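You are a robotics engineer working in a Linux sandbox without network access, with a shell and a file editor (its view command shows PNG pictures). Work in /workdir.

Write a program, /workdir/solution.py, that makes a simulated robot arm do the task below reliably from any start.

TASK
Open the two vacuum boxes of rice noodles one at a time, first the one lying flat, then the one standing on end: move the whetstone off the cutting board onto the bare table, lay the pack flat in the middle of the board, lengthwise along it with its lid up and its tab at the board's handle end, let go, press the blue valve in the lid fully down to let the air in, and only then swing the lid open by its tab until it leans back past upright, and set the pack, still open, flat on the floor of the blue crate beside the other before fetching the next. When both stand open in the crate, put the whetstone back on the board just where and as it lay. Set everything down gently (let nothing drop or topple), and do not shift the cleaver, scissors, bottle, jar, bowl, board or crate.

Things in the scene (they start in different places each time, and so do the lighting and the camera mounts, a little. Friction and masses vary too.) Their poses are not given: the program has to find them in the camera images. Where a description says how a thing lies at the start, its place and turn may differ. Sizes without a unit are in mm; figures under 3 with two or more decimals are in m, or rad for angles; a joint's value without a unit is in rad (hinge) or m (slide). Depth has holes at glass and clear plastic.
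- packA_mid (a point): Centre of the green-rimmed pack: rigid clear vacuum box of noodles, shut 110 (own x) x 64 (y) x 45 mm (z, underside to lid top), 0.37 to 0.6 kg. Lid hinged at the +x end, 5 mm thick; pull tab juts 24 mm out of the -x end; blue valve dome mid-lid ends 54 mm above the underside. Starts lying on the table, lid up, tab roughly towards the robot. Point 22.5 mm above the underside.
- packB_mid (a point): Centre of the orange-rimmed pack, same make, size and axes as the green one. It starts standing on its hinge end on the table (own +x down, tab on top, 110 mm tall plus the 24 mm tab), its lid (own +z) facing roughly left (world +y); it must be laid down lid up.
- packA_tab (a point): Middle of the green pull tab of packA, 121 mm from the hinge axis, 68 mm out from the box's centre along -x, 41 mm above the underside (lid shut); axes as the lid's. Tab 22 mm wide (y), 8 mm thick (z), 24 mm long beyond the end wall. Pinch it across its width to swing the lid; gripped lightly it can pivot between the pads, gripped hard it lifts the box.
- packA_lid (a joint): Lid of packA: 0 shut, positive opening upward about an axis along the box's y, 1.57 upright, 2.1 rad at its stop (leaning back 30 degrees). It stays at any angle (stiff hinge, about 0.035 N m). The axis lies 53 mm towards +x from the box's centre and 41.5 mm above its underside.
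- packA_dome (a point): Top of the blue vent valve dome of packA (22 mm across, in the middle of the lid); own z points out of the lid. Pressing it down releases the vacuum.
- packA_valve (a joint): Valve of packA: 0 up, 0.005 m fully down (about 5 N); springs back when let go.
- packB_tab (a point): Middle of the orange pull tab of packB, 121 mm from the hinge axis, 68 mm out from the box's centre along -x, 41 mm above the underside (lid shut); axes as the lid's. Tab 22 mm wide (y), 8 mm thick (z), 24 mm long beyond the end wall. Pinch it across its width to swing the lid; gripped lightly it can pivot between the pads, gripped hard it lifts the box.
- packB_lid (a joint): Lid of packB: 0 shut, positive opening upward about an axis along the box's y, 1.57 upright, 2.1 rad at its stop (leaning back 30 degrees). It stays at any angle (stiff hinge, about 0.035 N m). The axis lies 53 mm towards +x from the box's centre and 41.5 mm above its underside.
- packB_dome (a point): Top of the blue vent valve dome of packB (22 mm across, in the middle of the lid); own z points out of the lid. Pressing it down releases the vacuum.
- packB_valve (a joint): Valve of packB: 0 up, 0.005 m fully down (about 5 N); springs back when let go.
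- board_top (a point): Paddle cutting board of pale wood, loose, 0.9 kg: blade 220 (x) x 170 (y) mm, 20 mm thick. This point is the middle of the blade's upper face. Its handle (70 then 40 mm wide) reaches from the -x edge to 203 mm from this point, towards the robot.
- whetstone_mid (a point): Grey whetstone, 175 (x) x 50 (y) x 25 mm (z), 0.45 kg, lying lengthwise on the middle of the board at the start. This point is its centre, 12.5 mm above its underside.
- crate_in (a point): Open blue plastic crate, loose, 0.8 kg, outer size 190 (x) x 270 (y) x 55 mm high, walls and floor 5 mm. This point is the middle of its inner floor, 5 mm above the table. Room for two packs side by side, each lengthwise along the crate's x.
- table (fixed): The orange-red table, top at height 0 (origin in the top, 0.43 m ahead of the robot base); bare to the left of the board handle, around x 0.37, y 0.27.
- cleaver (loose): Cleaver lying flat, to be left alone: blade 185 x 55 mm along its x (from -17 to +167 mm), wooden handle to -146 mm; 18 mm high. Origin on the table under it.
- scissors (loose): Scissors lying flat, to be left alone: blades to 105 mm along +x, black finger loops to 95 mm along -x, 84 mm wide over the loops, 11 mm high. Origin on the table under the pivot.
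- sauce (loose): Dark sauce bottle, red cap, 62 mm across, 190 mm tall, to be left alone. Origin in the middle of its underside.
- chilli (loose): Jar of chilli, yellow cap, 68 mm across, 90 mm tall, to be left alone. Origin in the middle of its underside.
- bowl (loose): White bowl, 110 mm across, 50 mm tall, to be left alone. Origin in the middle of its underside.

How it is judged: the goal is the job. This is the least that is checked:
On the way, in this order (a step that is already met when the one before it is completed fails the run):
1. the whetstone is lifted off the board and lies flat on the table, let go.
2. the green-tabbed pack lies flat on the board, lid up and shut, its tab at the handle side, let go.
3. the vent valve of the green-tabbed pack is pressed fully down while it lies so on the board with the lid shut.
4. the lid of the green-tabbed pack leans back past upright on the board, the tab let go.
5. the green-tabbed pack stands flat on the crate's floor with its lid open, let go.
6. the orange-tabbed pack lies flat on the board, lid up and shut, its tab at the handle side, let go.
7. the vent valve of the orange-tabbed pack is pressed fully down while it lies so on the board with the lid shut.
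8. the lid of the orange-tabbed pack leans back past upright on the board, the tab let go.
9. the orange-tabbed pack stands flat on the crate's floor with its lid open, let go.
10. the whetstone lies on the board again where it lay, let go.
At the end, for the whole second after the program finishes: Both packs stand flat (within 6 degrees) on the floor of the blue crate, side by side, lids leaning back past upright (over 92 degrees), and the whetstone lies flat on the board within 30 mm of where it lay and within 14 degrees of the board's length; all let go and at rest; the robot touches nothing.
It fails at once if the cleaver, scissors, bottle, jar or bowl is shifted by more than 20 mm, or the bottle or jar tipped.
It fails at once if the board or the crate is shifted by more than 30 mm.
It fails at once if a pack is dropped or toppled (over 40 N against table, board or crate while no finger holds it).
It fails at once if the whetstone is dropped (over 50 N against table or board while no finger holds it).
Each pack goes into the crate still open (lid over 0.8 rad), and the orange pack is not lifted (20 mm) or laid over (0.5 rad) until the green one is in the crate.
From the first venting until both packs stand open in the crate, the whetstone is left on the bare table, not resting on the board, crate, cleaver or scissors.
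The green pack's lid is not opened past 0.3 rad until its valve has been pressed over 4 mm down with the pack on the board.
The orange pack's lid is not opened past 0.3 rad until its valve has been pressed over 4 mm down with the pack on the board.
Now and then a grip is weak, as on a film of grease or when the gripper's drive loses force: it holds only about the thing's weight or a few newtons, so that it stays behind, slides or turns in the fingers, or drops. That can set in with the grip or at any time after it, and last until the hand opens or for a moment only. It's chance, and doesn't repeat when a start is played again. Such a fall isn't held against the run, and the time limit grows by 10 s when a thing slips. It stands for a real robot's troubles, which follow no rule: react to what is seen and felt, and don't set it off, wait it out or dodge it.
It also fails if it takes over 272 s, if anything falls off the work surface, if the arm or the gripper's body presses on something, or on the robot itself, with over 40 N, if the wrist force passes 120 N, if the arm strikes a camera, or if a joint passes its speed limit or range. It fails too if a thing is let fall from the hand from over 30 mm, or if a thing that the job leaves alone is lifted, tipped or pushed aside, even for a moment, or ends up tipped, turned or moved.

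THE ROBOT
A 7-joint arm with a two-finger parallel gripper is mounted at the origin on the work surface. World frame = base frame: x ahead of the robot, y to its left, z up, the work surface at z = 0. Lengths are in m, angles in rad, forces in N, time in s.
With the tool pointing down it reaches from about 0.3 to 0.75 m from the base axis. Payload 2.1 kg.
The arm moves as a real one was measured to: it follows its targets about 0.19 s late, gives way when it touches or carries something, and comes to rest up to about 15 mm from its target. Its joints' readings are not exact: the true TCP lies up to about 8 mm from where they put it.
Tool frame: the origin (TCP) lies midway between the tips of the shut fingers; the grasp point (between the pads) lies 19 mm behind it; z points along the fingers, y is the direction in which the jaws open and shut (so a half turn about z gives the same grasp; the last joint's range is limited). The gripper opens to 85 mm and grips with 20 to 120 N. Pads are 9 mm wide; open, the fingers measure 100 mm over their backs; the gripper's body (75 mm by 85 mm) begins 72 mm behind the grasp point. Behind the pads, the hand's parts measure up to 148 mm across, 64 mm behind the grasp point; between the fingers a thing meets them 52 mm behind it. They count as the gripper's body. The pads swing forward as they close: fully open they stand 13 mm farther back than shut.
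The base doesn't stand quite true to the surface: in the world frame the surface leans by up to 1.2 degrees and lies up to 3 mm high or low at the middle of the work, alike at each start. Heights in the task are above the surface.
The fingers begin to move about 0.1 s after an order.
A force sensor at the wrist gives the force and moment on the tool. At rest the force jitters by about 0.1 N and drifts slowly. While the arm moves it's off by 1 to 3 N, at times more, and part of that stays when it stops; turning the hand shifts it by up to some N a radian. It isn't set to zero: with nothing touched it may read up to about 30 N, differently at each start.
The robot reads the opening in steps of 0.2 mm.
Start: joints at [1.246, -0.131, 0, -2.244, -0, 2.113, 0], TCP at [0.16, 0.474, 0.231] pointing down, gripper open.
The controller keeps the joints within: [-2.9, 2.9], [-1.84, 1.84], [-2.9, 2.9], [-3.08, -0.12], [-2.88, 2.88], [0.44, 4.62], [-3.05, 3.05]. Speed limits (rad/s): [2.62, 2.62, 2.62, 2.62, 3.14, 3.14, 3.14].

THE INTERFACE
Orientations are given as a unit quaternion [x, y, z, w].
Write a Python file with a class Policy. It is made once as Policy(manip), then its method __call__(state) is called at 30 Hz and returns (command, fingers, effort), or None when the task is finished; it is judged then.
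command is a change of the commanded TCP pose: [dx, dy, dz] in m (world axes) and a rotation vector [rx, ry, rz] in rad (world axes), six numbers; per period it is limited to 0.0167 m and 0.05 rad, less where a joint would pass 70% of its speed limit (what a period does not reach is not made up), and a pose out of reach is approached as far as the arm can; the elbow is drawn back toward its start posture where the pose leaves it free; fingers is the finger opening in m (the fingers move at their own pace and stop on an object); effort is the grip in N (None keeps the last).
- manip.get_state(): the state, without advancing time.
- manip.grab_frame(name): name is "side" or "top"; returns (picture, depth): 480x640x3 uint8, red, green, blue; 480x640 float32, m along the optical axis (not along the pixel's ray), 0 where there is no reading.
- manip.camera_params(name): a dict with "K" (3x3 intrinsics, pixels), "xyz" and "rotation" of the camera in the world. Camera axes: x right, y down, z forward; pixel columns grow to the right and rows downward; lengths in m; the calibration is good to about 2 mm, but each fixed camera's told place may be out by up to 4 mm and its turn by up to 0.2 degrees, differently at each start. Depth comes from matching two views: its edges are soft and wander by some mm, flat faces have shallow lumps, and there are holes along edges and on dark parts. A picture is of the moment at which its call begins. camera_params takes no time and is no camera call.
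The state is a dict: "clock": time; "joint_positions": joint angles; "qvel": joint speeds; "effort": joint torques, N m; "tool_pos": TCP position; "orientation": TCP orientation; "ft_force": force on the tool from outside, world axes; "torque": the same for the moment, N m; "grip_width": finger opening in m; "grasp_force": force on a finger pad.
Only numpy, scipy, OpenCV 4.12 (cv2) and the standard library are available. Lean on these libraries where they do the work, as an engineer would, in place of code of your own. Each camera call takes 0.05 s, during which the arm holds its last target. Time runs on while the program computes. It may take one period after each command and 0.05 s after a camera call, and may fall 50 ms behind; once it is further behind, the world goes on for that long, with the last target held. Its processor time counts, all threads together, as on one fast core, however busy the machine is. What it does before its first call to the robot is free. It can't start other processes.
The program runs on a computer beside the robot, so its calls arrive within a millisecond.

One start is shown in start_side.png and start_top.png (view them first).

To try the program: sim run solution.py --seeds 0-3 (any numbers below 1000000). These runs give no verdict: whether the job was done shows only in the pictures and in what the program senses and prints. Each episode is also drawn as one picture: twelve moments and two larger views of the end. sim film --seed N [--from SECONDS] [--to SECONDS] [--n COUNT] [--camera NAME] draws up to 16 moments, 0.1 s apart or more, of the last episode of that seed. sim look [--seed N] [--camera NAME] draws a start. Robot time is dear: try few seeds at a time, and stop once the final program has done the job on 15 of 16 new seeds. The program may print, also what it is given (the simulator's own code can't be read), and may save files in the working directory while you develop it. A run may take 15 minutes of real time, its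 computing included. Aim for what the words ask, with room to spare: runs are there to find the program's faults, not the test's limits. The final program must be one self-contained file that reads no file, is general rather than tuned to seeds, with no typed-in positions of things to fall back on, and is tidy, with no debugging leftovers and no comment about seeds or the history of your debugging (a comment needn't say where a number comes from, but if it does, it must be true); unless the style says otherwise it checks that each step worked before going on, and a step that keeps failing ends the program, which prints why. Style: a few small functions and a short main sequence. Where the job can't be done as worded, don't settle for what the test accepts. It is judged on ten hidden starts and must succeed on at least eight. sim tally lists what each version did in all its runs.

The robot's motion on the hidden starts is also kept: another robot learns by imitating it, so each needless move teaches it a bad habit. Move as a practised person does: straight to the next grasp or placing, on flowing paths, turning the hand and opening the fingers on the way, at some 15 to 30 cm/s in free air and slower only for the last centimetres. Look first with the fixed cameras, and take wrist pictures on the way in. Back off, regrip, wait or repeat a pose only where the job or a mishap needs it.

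View /workdir/start_side.png

View /workdir/start_top.png

```bash
cd /workdir; ls -la; sim --help; sim run --help; sim look --help; sim film --help; nproc; python3 -V; python3 -c "import matplotlib; print('mpl')"
```

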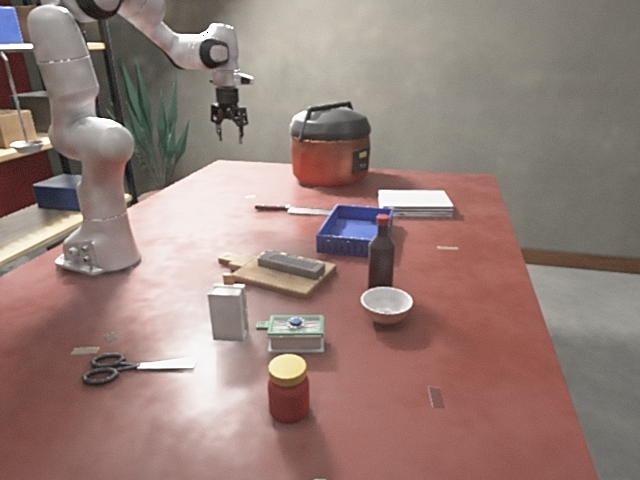

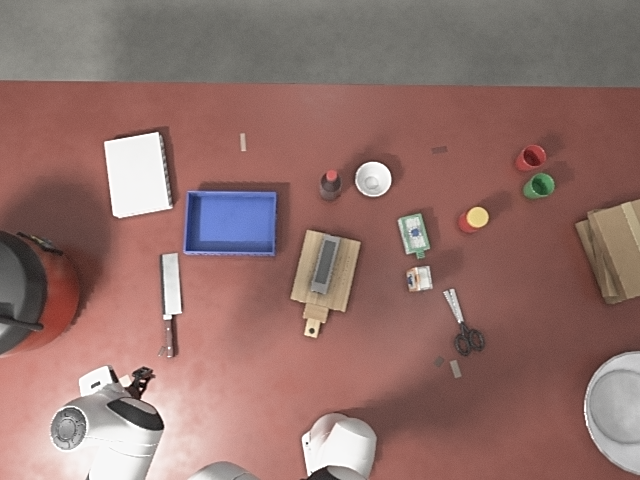

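```text
total 828
drwxr-xr-x  3 agent agent   4096 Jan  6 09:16 .
drwxr-xr-x 23 root  root    4096 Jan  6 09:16 ..
drwxr-xr-x  2 agent agent   4096 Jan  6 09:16 pics
-rw-r--r--  1 agent agent 425410 Jan  1  1970 start_side.png
-rw-r--r--  1 agent agent 407722 Jan  1  1970 start_top.png
usage: sim [-h] {run,look,film,tally} ...

positional arguments:
  {run,look,film,tally}

options:
  -h, --help            show this help message and exit
usage: sim run [-h] [--seeds SEEDS] [--film] program

positional arguments:
  program

options:
  -h, --help     show this help message and exit
  --seeds SEEDS
  --film
usage: sim look [-h] [--seed SEED] [--camera CAMERA]

options:
  -h, --help       show this help message and exit
  --seed SEED
  --camera CAMERA
usage: sim film [-h] [--seed SEED] [--from START] [--to STOP] [--n N]
                [--camera CAMERA]

options:
  -h, --help       show this help message and exit
  --seed SEED
  --from START
  --to STOP
  --n N
  --camera CAMERA
4
Python 3.13.15
Traceback (most recent call last):
  File "<string>", line 1, in <module>
    import matplotlib; print('mpl')
    ^^^^^^^^^^^^^^^^^
ModuleNotFoundError: No module named 'matplotlib'
```

```bash
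cd /workdir; for s in 1 2 3; do sim look --seed $s; done; ls pics; sim tally; python3 -c "import scipy,cv2,numpy; print(scipy.__version__,cv2.__version__,numpy.__version__)"; pip list 2>/dev/null
```

```text
picture: /workdir/pics/look_1.png
picture: /workdir/pics/look_2.png
picture: /workdir/pics/look_3.png
look_1.png
look_2.png
look_3.png
no runs yet
1.16.1 4.12.0 2.3.5
```

View /workdir/pics/look_1.png

View /workdir/pics/look_2.png

View /workdir/pics/look_3.png

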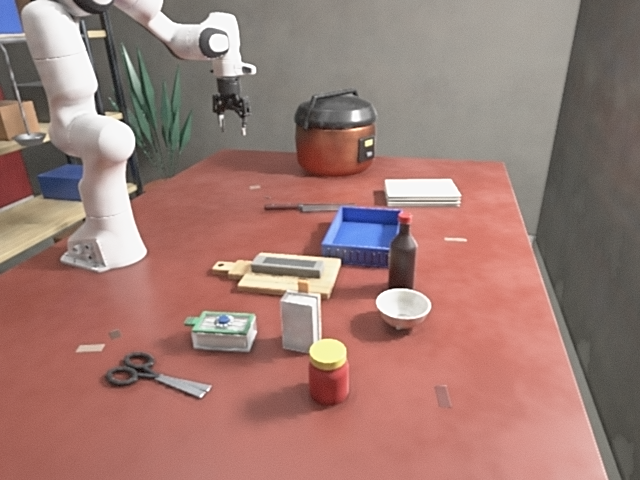

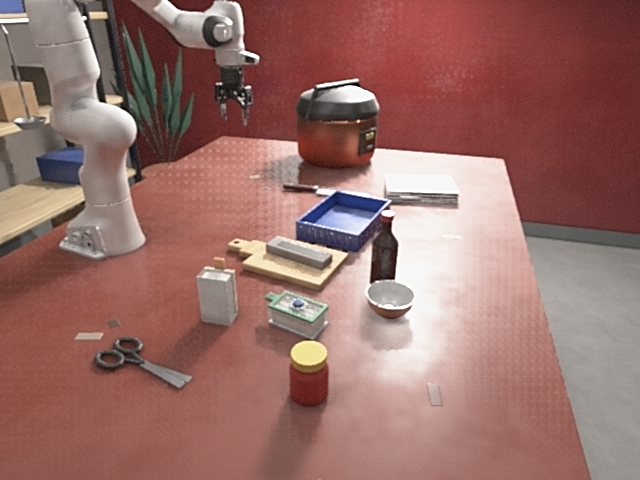

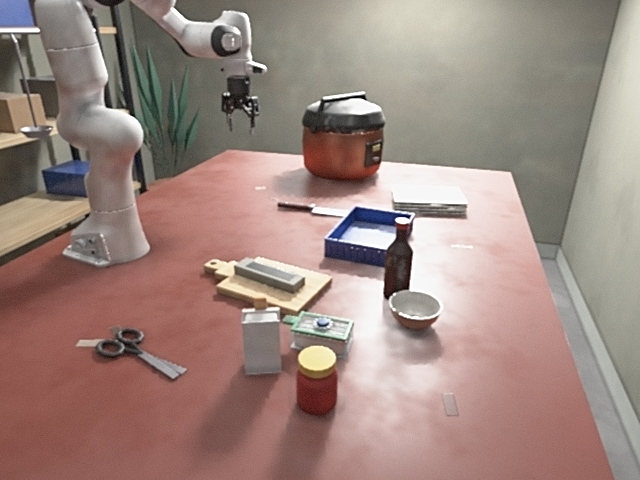

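```bash
cd /workdir; mkdir -p data; cat > cap.py <<'E'
import numpy as np, pickle, glob, os
class Policy:
    def __init__(s,m): s.m=m
    def __call__(s,st):
        d={'state':st}
        for c in('side','top'):
            d[c]=[s.m.grab_frame(c) for _ in range(3)]
            d[c+'_p']=s.m.camera_params(c)
        import time
        n='/workdir/data/cap_%d.pkl'%len(glob.glob('/workdir/data/cap_*'))
        pickle.dump(d,open(n,'wb')); print(n,st,d['side_p'],d['top_p'])
        return None
E
time sim run cap.py --seeds 0; ls data pics; for s in 1 2 3 4 5 6 7 8 9 10 11; do sim run cap.py --seeds $s >/dev/null; done; ls data
```

```text
seed 0: ran (1.6 s)
  peaks (forces smoothed over 0.04 s; joint_speed as a share of its limit): {'wrist_N': 0.04, 'joint_speed': 0.0}
  printed:
    /workdir/data/cap_0.pkl {'clock': 0.0, 'joint_positions': array([ 1.24599581e+00, -1.29637505e-01,  7.94447392e-06, -2.24470812e+00,
           -2.34323499e-08,  2.11258466e+00,  7.79287879e-06]), 'qvel': array([-0.00082262, -0.0002609 , -0.00090696, -0.00044105,  0.00014448,
            0.00114377,  0.00010415]), 'effort': array([  0.14112202, -26.34145236,   0.05079631,  23.44929501,
             0.68566446,   2.47715199,   0.04611691]), 'tool_pos': array([0.15937956, 0.47333369, 0.23011454]), 'orientation': array([ 8.12132259e-01,  5.83472063e-01, -1.00915289e-03,  7.25677047e-04]), 'ft_force': array([ 2.83935168,  5.17797621, -8.65529579]), 'torque': array([ 0.13135685, -0.1697703 , -0.05971737]), 'grasp_force': 0.0, 'grip_width': 0.085511} {'K': array([[459.82264071,   0.        , 321.05991787],
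           [  0.        , 459.82264071, 233.71494668],
           [  0.        ,   0.        ,   1.        ]]), 'xyz': array([ 0.84558397, -0.95772086,  0.57730956]), 'rotation': array([ 0.83427562,  0.11661733, -0.06824682, -0.53453435])} {'K': array([[463.55874655,   0.        , 317.10826468],
           [  0.        , 463.55874655, 237.62541076],
           [  0.        ,   0.        ,   1.        ]]), 'xyz': array([0.33681403, 0.05511064, 1.41517388]), 'rotation': array([-0.70266297,  0.70605947, -0.06656361,  0.05756784])}
1 run
data:
cap_0.pkl

pics:
look_1.png
look_2.png
look_3.png
cap_0.pkl
cap_1.pkl
cap_10.pkl
cap_11.pkl
cap_2.pkl
cap_3.pkl
cap_4.pkl
cap_5.pkl
cap_6.pkl
cap_7.pkl
cap_8.pkl
cap_9.pkl

real	0m6.226s
user	0m0.028s
sys	0m0.008s
```

```bash
cd /workdir; cat > viz.py <<'E'
import numpy as np, pickle, cv2
from scipy.spatial.transform import Rotation as R
def load(i): return pickle.load(open(f'data/cap_{i}.pkl','rb'))
def cloud(dep,p):
    K=p['K']; v,u=np.mgrid[:480,:640]
    c=np.stack([(u-K[0,2])/K[0,0]*dep,(v-K[1,2])/K[1,1]*dep,dep],-1)
    return c@R.from_quat(p['rotation']).as_matrix().T+p['xyz']
if __name__=='__main__':
    ims=[]
    for i in range(12):
        d=load(i); im=d['top'][0][0][130:400,140:520,::-1]
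        ims.append(cv2.resize(im,None,fx=1.4,fy=1.4,interpolation=cv2.INTER_CUBIC))
    cv2.imwrite('pics/a.png',np.vstack([np.hstack(ims[k*3:k*3+3]) for k in range(4)]))
    d=load(0); out=[]
    for c,sl in(('top',np.s_[150:360,170:490]),('side',np.s_[190:400,150:470])):
        im,dep=d[c][0]; P=cloud(dep,d[c+'_p'])
        h=cv2.applyColorMap(np.clip((P[...,2]+.02)/.14*255,0,255).astype('u1'),cv2.COLORMAP_TURBO); h[dep==0]=0
        out.append(np.hstack([cv2.resize(im[sl][...,::-1],None,fx=3,fy=3,interpolation=cv2.INTER_CUBIC),cv2.resize(h[sl],None,fx=3,fy=3,interpolation=cv2.INTER_NEAREST)]))
    cv2.imwrite('pics/b.png',np.vstack(out))
E
python3 viz.py
```

View /workdir/pics/a.png

View /workdir/pics/b.png

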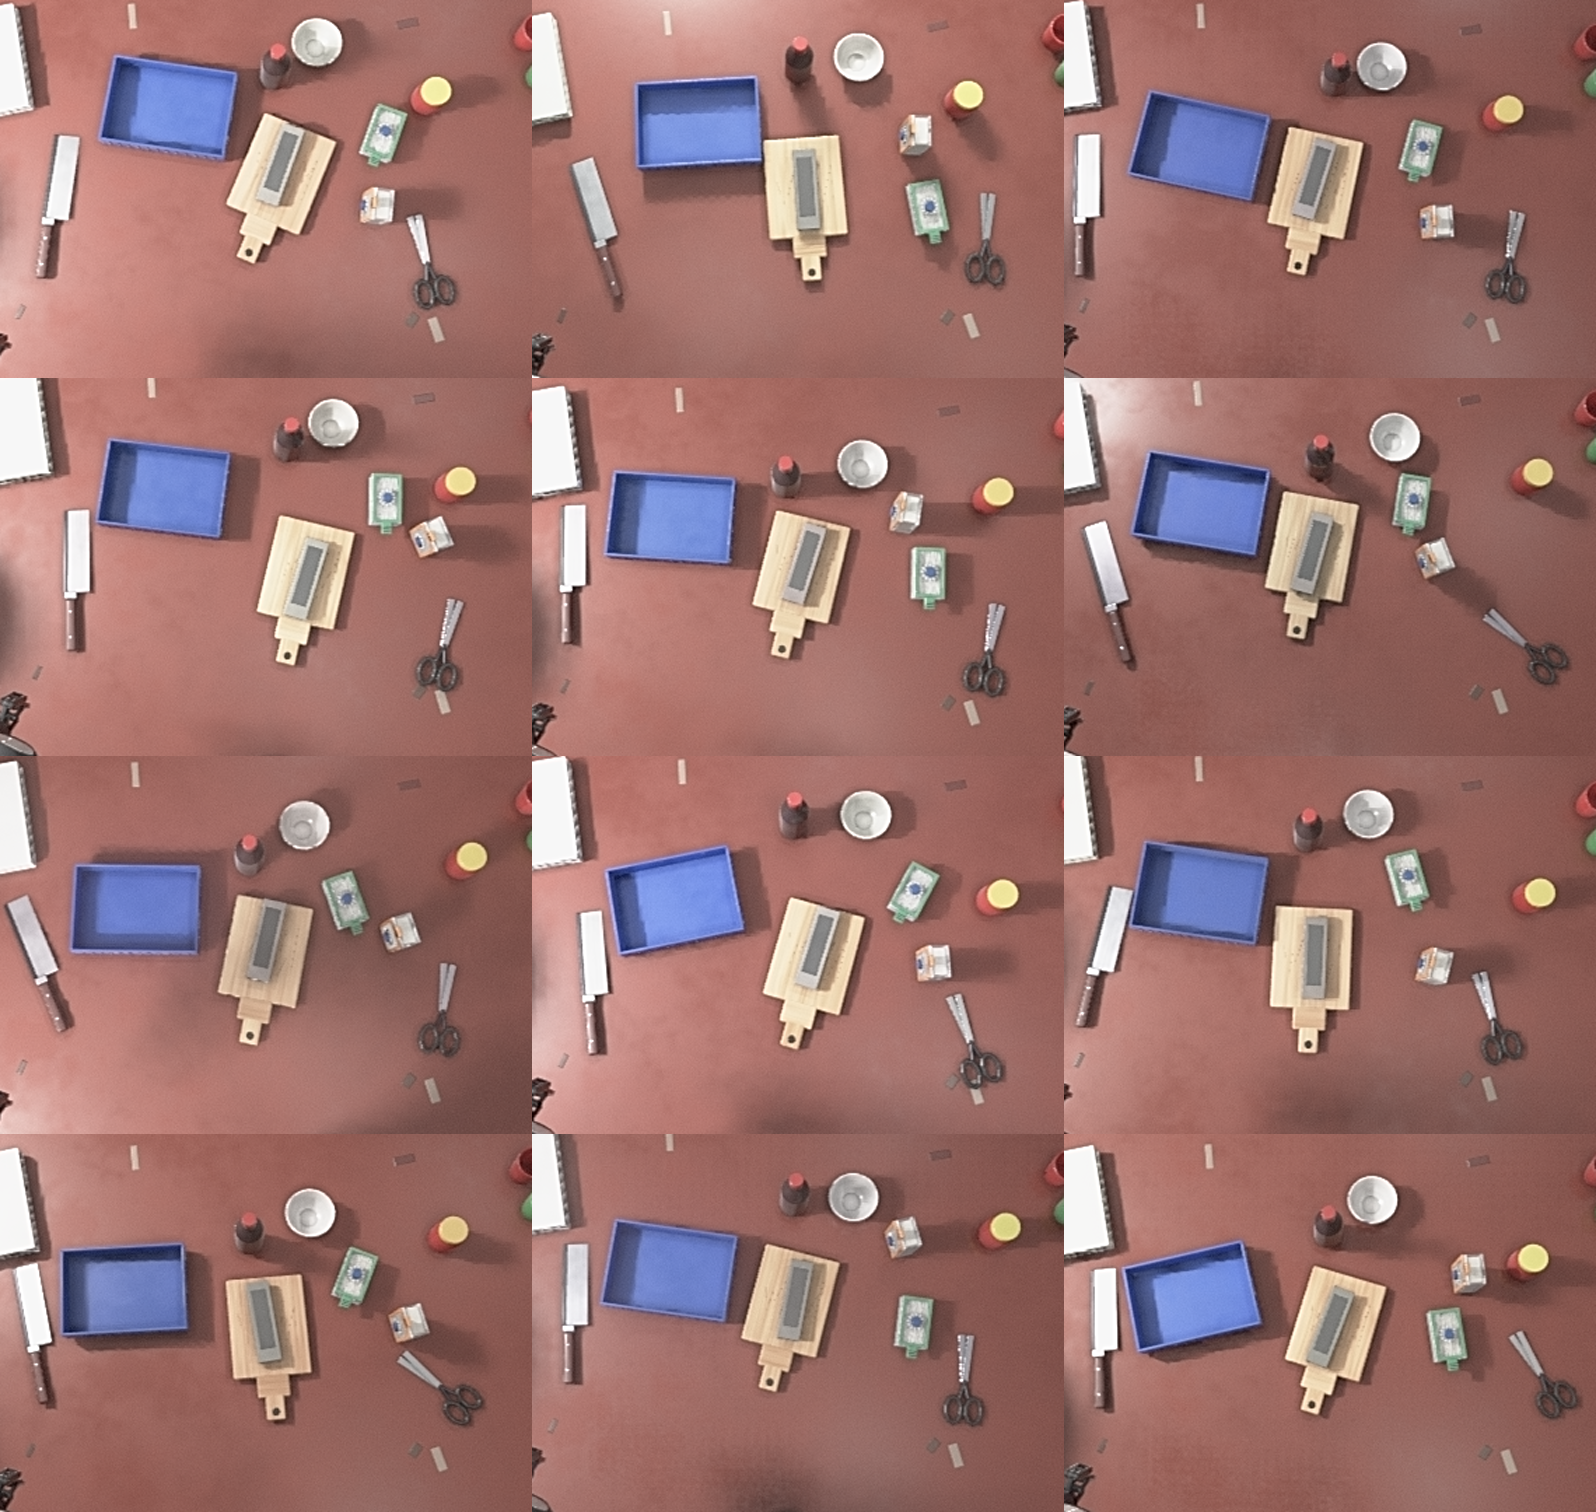

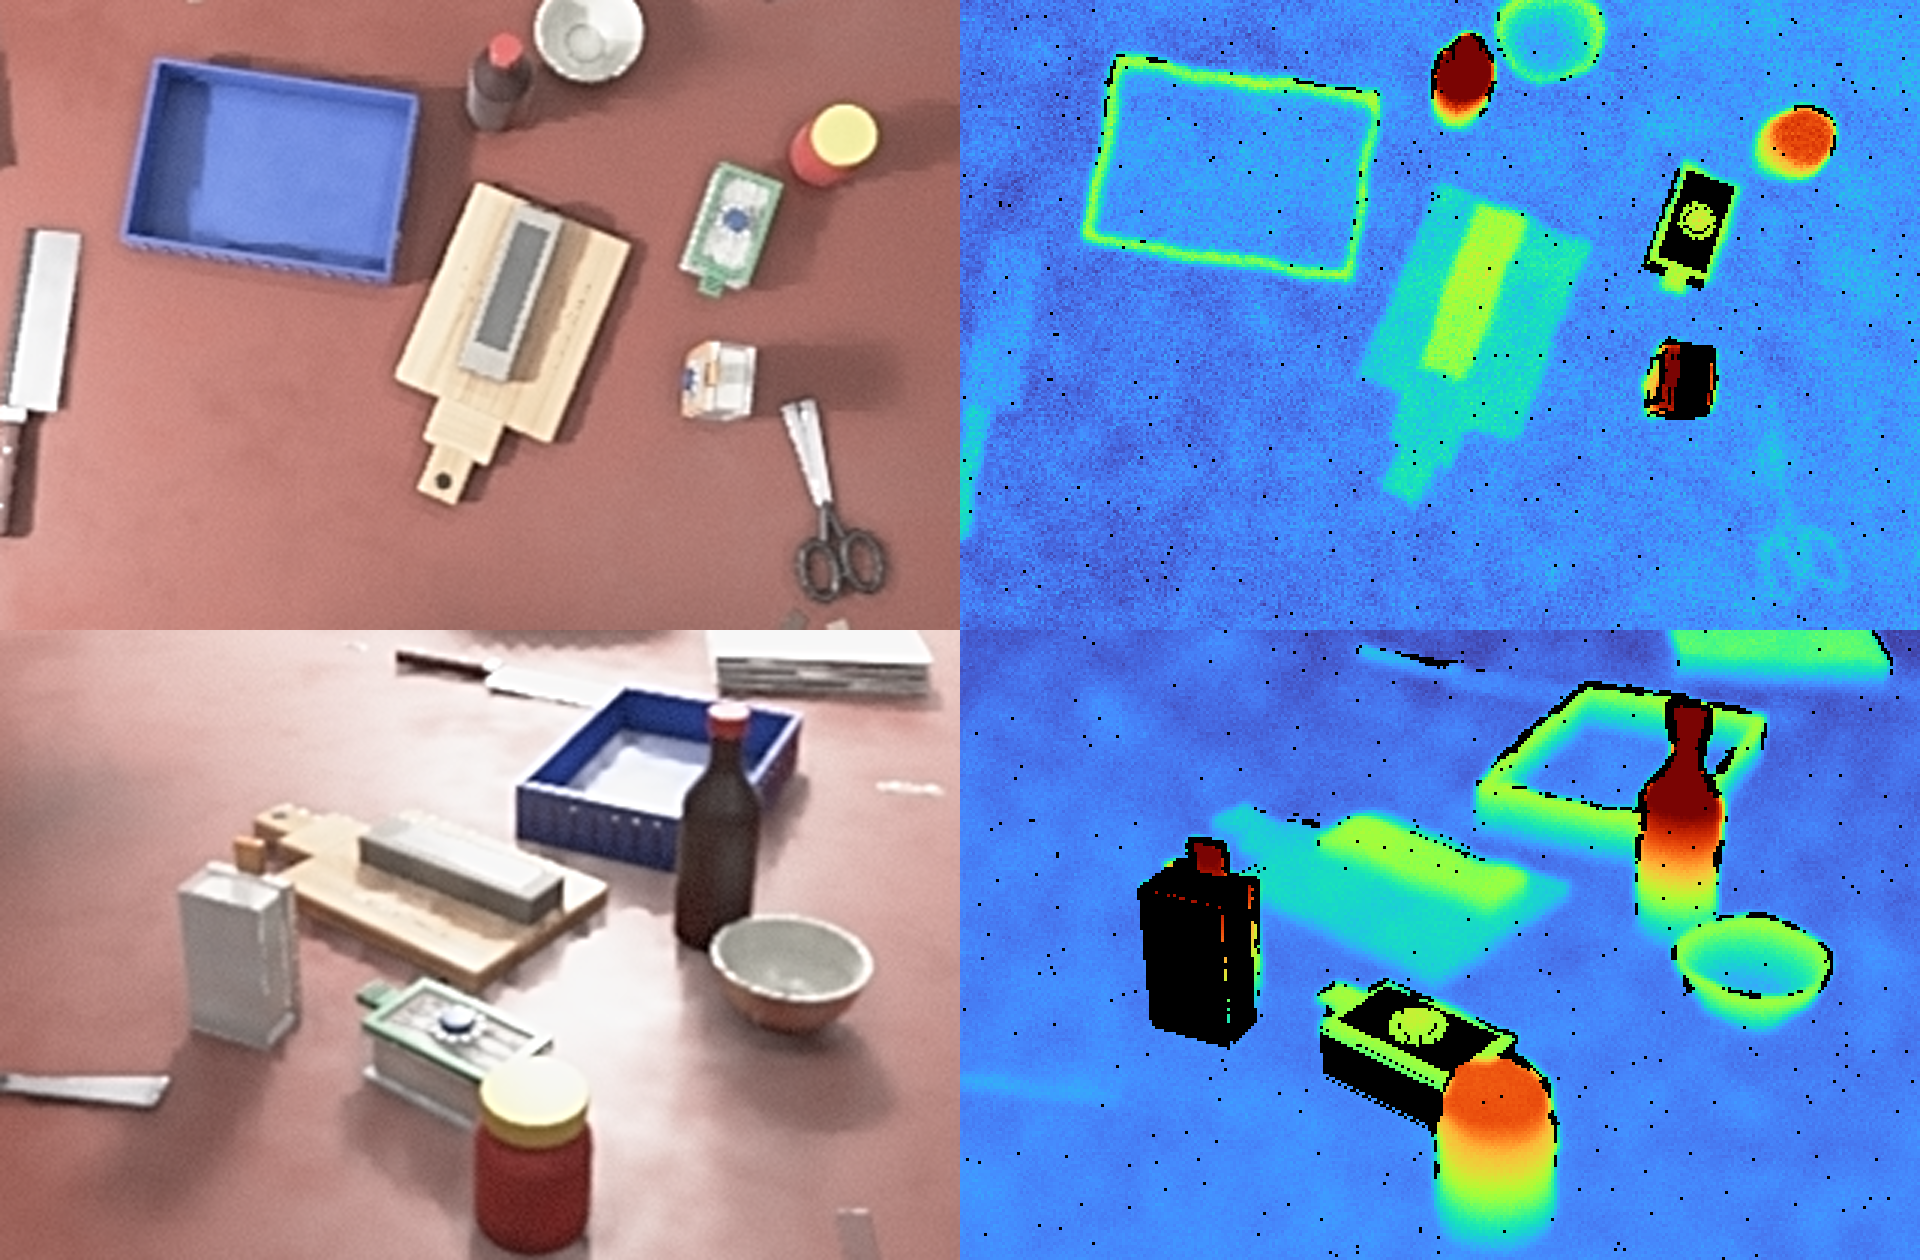

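```bash
cd /workdir; cat > t1.py <<'E'
from viz import *
np.set_printoptions(precision=4,suppress=True,linewidth=160)
for i in range(12):
    d=load(i); o=[]
    for c in('top','side'):
        im,dep=d[c][0]; P=cloud(dep,d[c+'_p'])
        m=(dep>0)&(abs(P[...,0]-.5)<.3)&(abs(P[...,1])<.5)&(abs(P[...,2])<.03)
        Q=P[m]; A=np.c_[Q[:,0]-.5,Q[:,1],np.ones(len(Q))]; k=np.ones(len(Q),bool)
        for t in(.01,.006,.004,.004):
            w=np.linalg.lstsq(A[k],Q[k,2],rcond=None)[0]; r=Q[:,2]-A@w; k=abs(r)<t
        dd=(d[c][0][1]-d[c][1][1])[m&(d[c][1][1]>0)]
        o+=[w,r[k].std().round(4),dd.std().round(4)]
    print(i,*o,d['top_p']['xyz'],d['side_p']['xyz'])
rows=[]
for i in (1,3,6,10):
    d=load(i); row=[]
    for c in('top','side'):
        im,dep=d[c][0]
        h=cv2.morphologyEx((dep==0).astype('u1'),cv2.MORPH_OPEN,np.ones((3,3)))
        sl=np.s_[190:320,370:470] if c=='top' else np.s_[260:390,180:370]
        P=cloud(dep,d[c+'_p'])
        h=cv2.applyColorMap(np.clip((P[...,2]+.02)/.18*255,0,255).astype('u1'),cv2.COLORMAP_TURBO); h[dep==0]=0
        row+=[cv2.resize(x,None,fx=3.4,fy=3.4,interpolation=cv2.INTER_NEAREST) for x in(im[sl][...,::-1],h[sl])]
    rows.append(np.hstack(row))
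cv2.imwrite('pics/a.png',np.vstack(rows))
E
python3 t1.py
```

View /workdir/pics/a.png

```text
0 [ 0.0058 -0.0082  0.0047] 0.0021 0.0046 [ 0.     -0.0074  0.0019] 0.0016 0.0038 [0.3368 0.0551 1.4152] [ 0.8456 -0.9577  0.5773]
1 [ 0.005  -0.0067  0.0022] 0.0022 0.0048 [ 0.0012 -0.0097  0.001 ] 0.0016 0.0038 [0.3217 0.0652 1.4377] [ 0.8451 -0.943   0.5913]
2 [ 0.0079 -0.0101  0.004 ] 0.0021 0.0048 [ 0.0065 -0.0089 -0.003 ] 0.0016 0.0038 [0.3314 0.0831 1.4406] [ 0.8407 -0.9401  0.6127]
3 [ 0.0058 -0.0119  0.0034] 0.0021 0.0048 [ 0.0035 -0.0133 -0.0019] 0.0016 0.0038 [0.3446 0.0662 1.4421] [ 0.8252 -0.9358  0.5768]
4 [ 0.0041 -0.0102  0.0032] 0.0022 0.0047 [ 0.0015 -0.0081  0.0023] 0.0016 0.0041 [0.3224 0.0524 1.4421] [ 0.8607 -0.9693  0.6061]
5 [ 0.006  -0.0083 -0.0036] 0.0021 0.0048 [ 0.0031 -0.0061  0.0034] 0.0016 0.0038 [0.3307 0.0776 1.4289] [ 0.8292 -0.9461  0.5957]
6 [ 0.0046 -0.0128  0.0008] 0.0021 0.0048 [ 0.005  -0.0121  0.001 ] 0.0016 0.0038 [0.3587 0.0511 1.4303] [ 0.8465 -0.9589  0.589 ]
7 [ 0.005  -0.01    0.0043] 0.0021 0.0047 [ 0.0022 -0.0096  0.0023] 0.0016 0.0037 [0.3191 0.0566 1.4213] [ 0.8276 -0.9629  0.5965]
8 [ 0.0047 -0.0086  0.0038] 0.0021 0.0047 [ 0.0014 -0.0104  0.0011] 0.0016 0.0038 [0.3527 0.0752 1.4318] [ 0.8606 -0.9546  0.6145]
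9 [ 0.0058 -0.0103  0.0025] 0.0021 0.0047 [ 0.0002 -0.0065  0.0003] 0.0016 0.004 [0.3298 0.0641 1.4414] [ 0.859  -0.9416  0.6005]
10 [ 0.0048 -0.0072 -0.001 ] 0.0021 0.0049 [-0.0003 -0.0065  0.0049] 0.0016 0.0043 [0.3573 0.0574 1.4477] [ 0.8627 -0.9402  0.6148]
11 [ 0.0017 -0.0103  0.0041] 0.0021 0.0048 [ 0.0012 -0.0089  0.0071] 0.0016 0.0037 [0.3287 0.0578 1.4475] [ 0.8515 -0.9592  0.6177]
```

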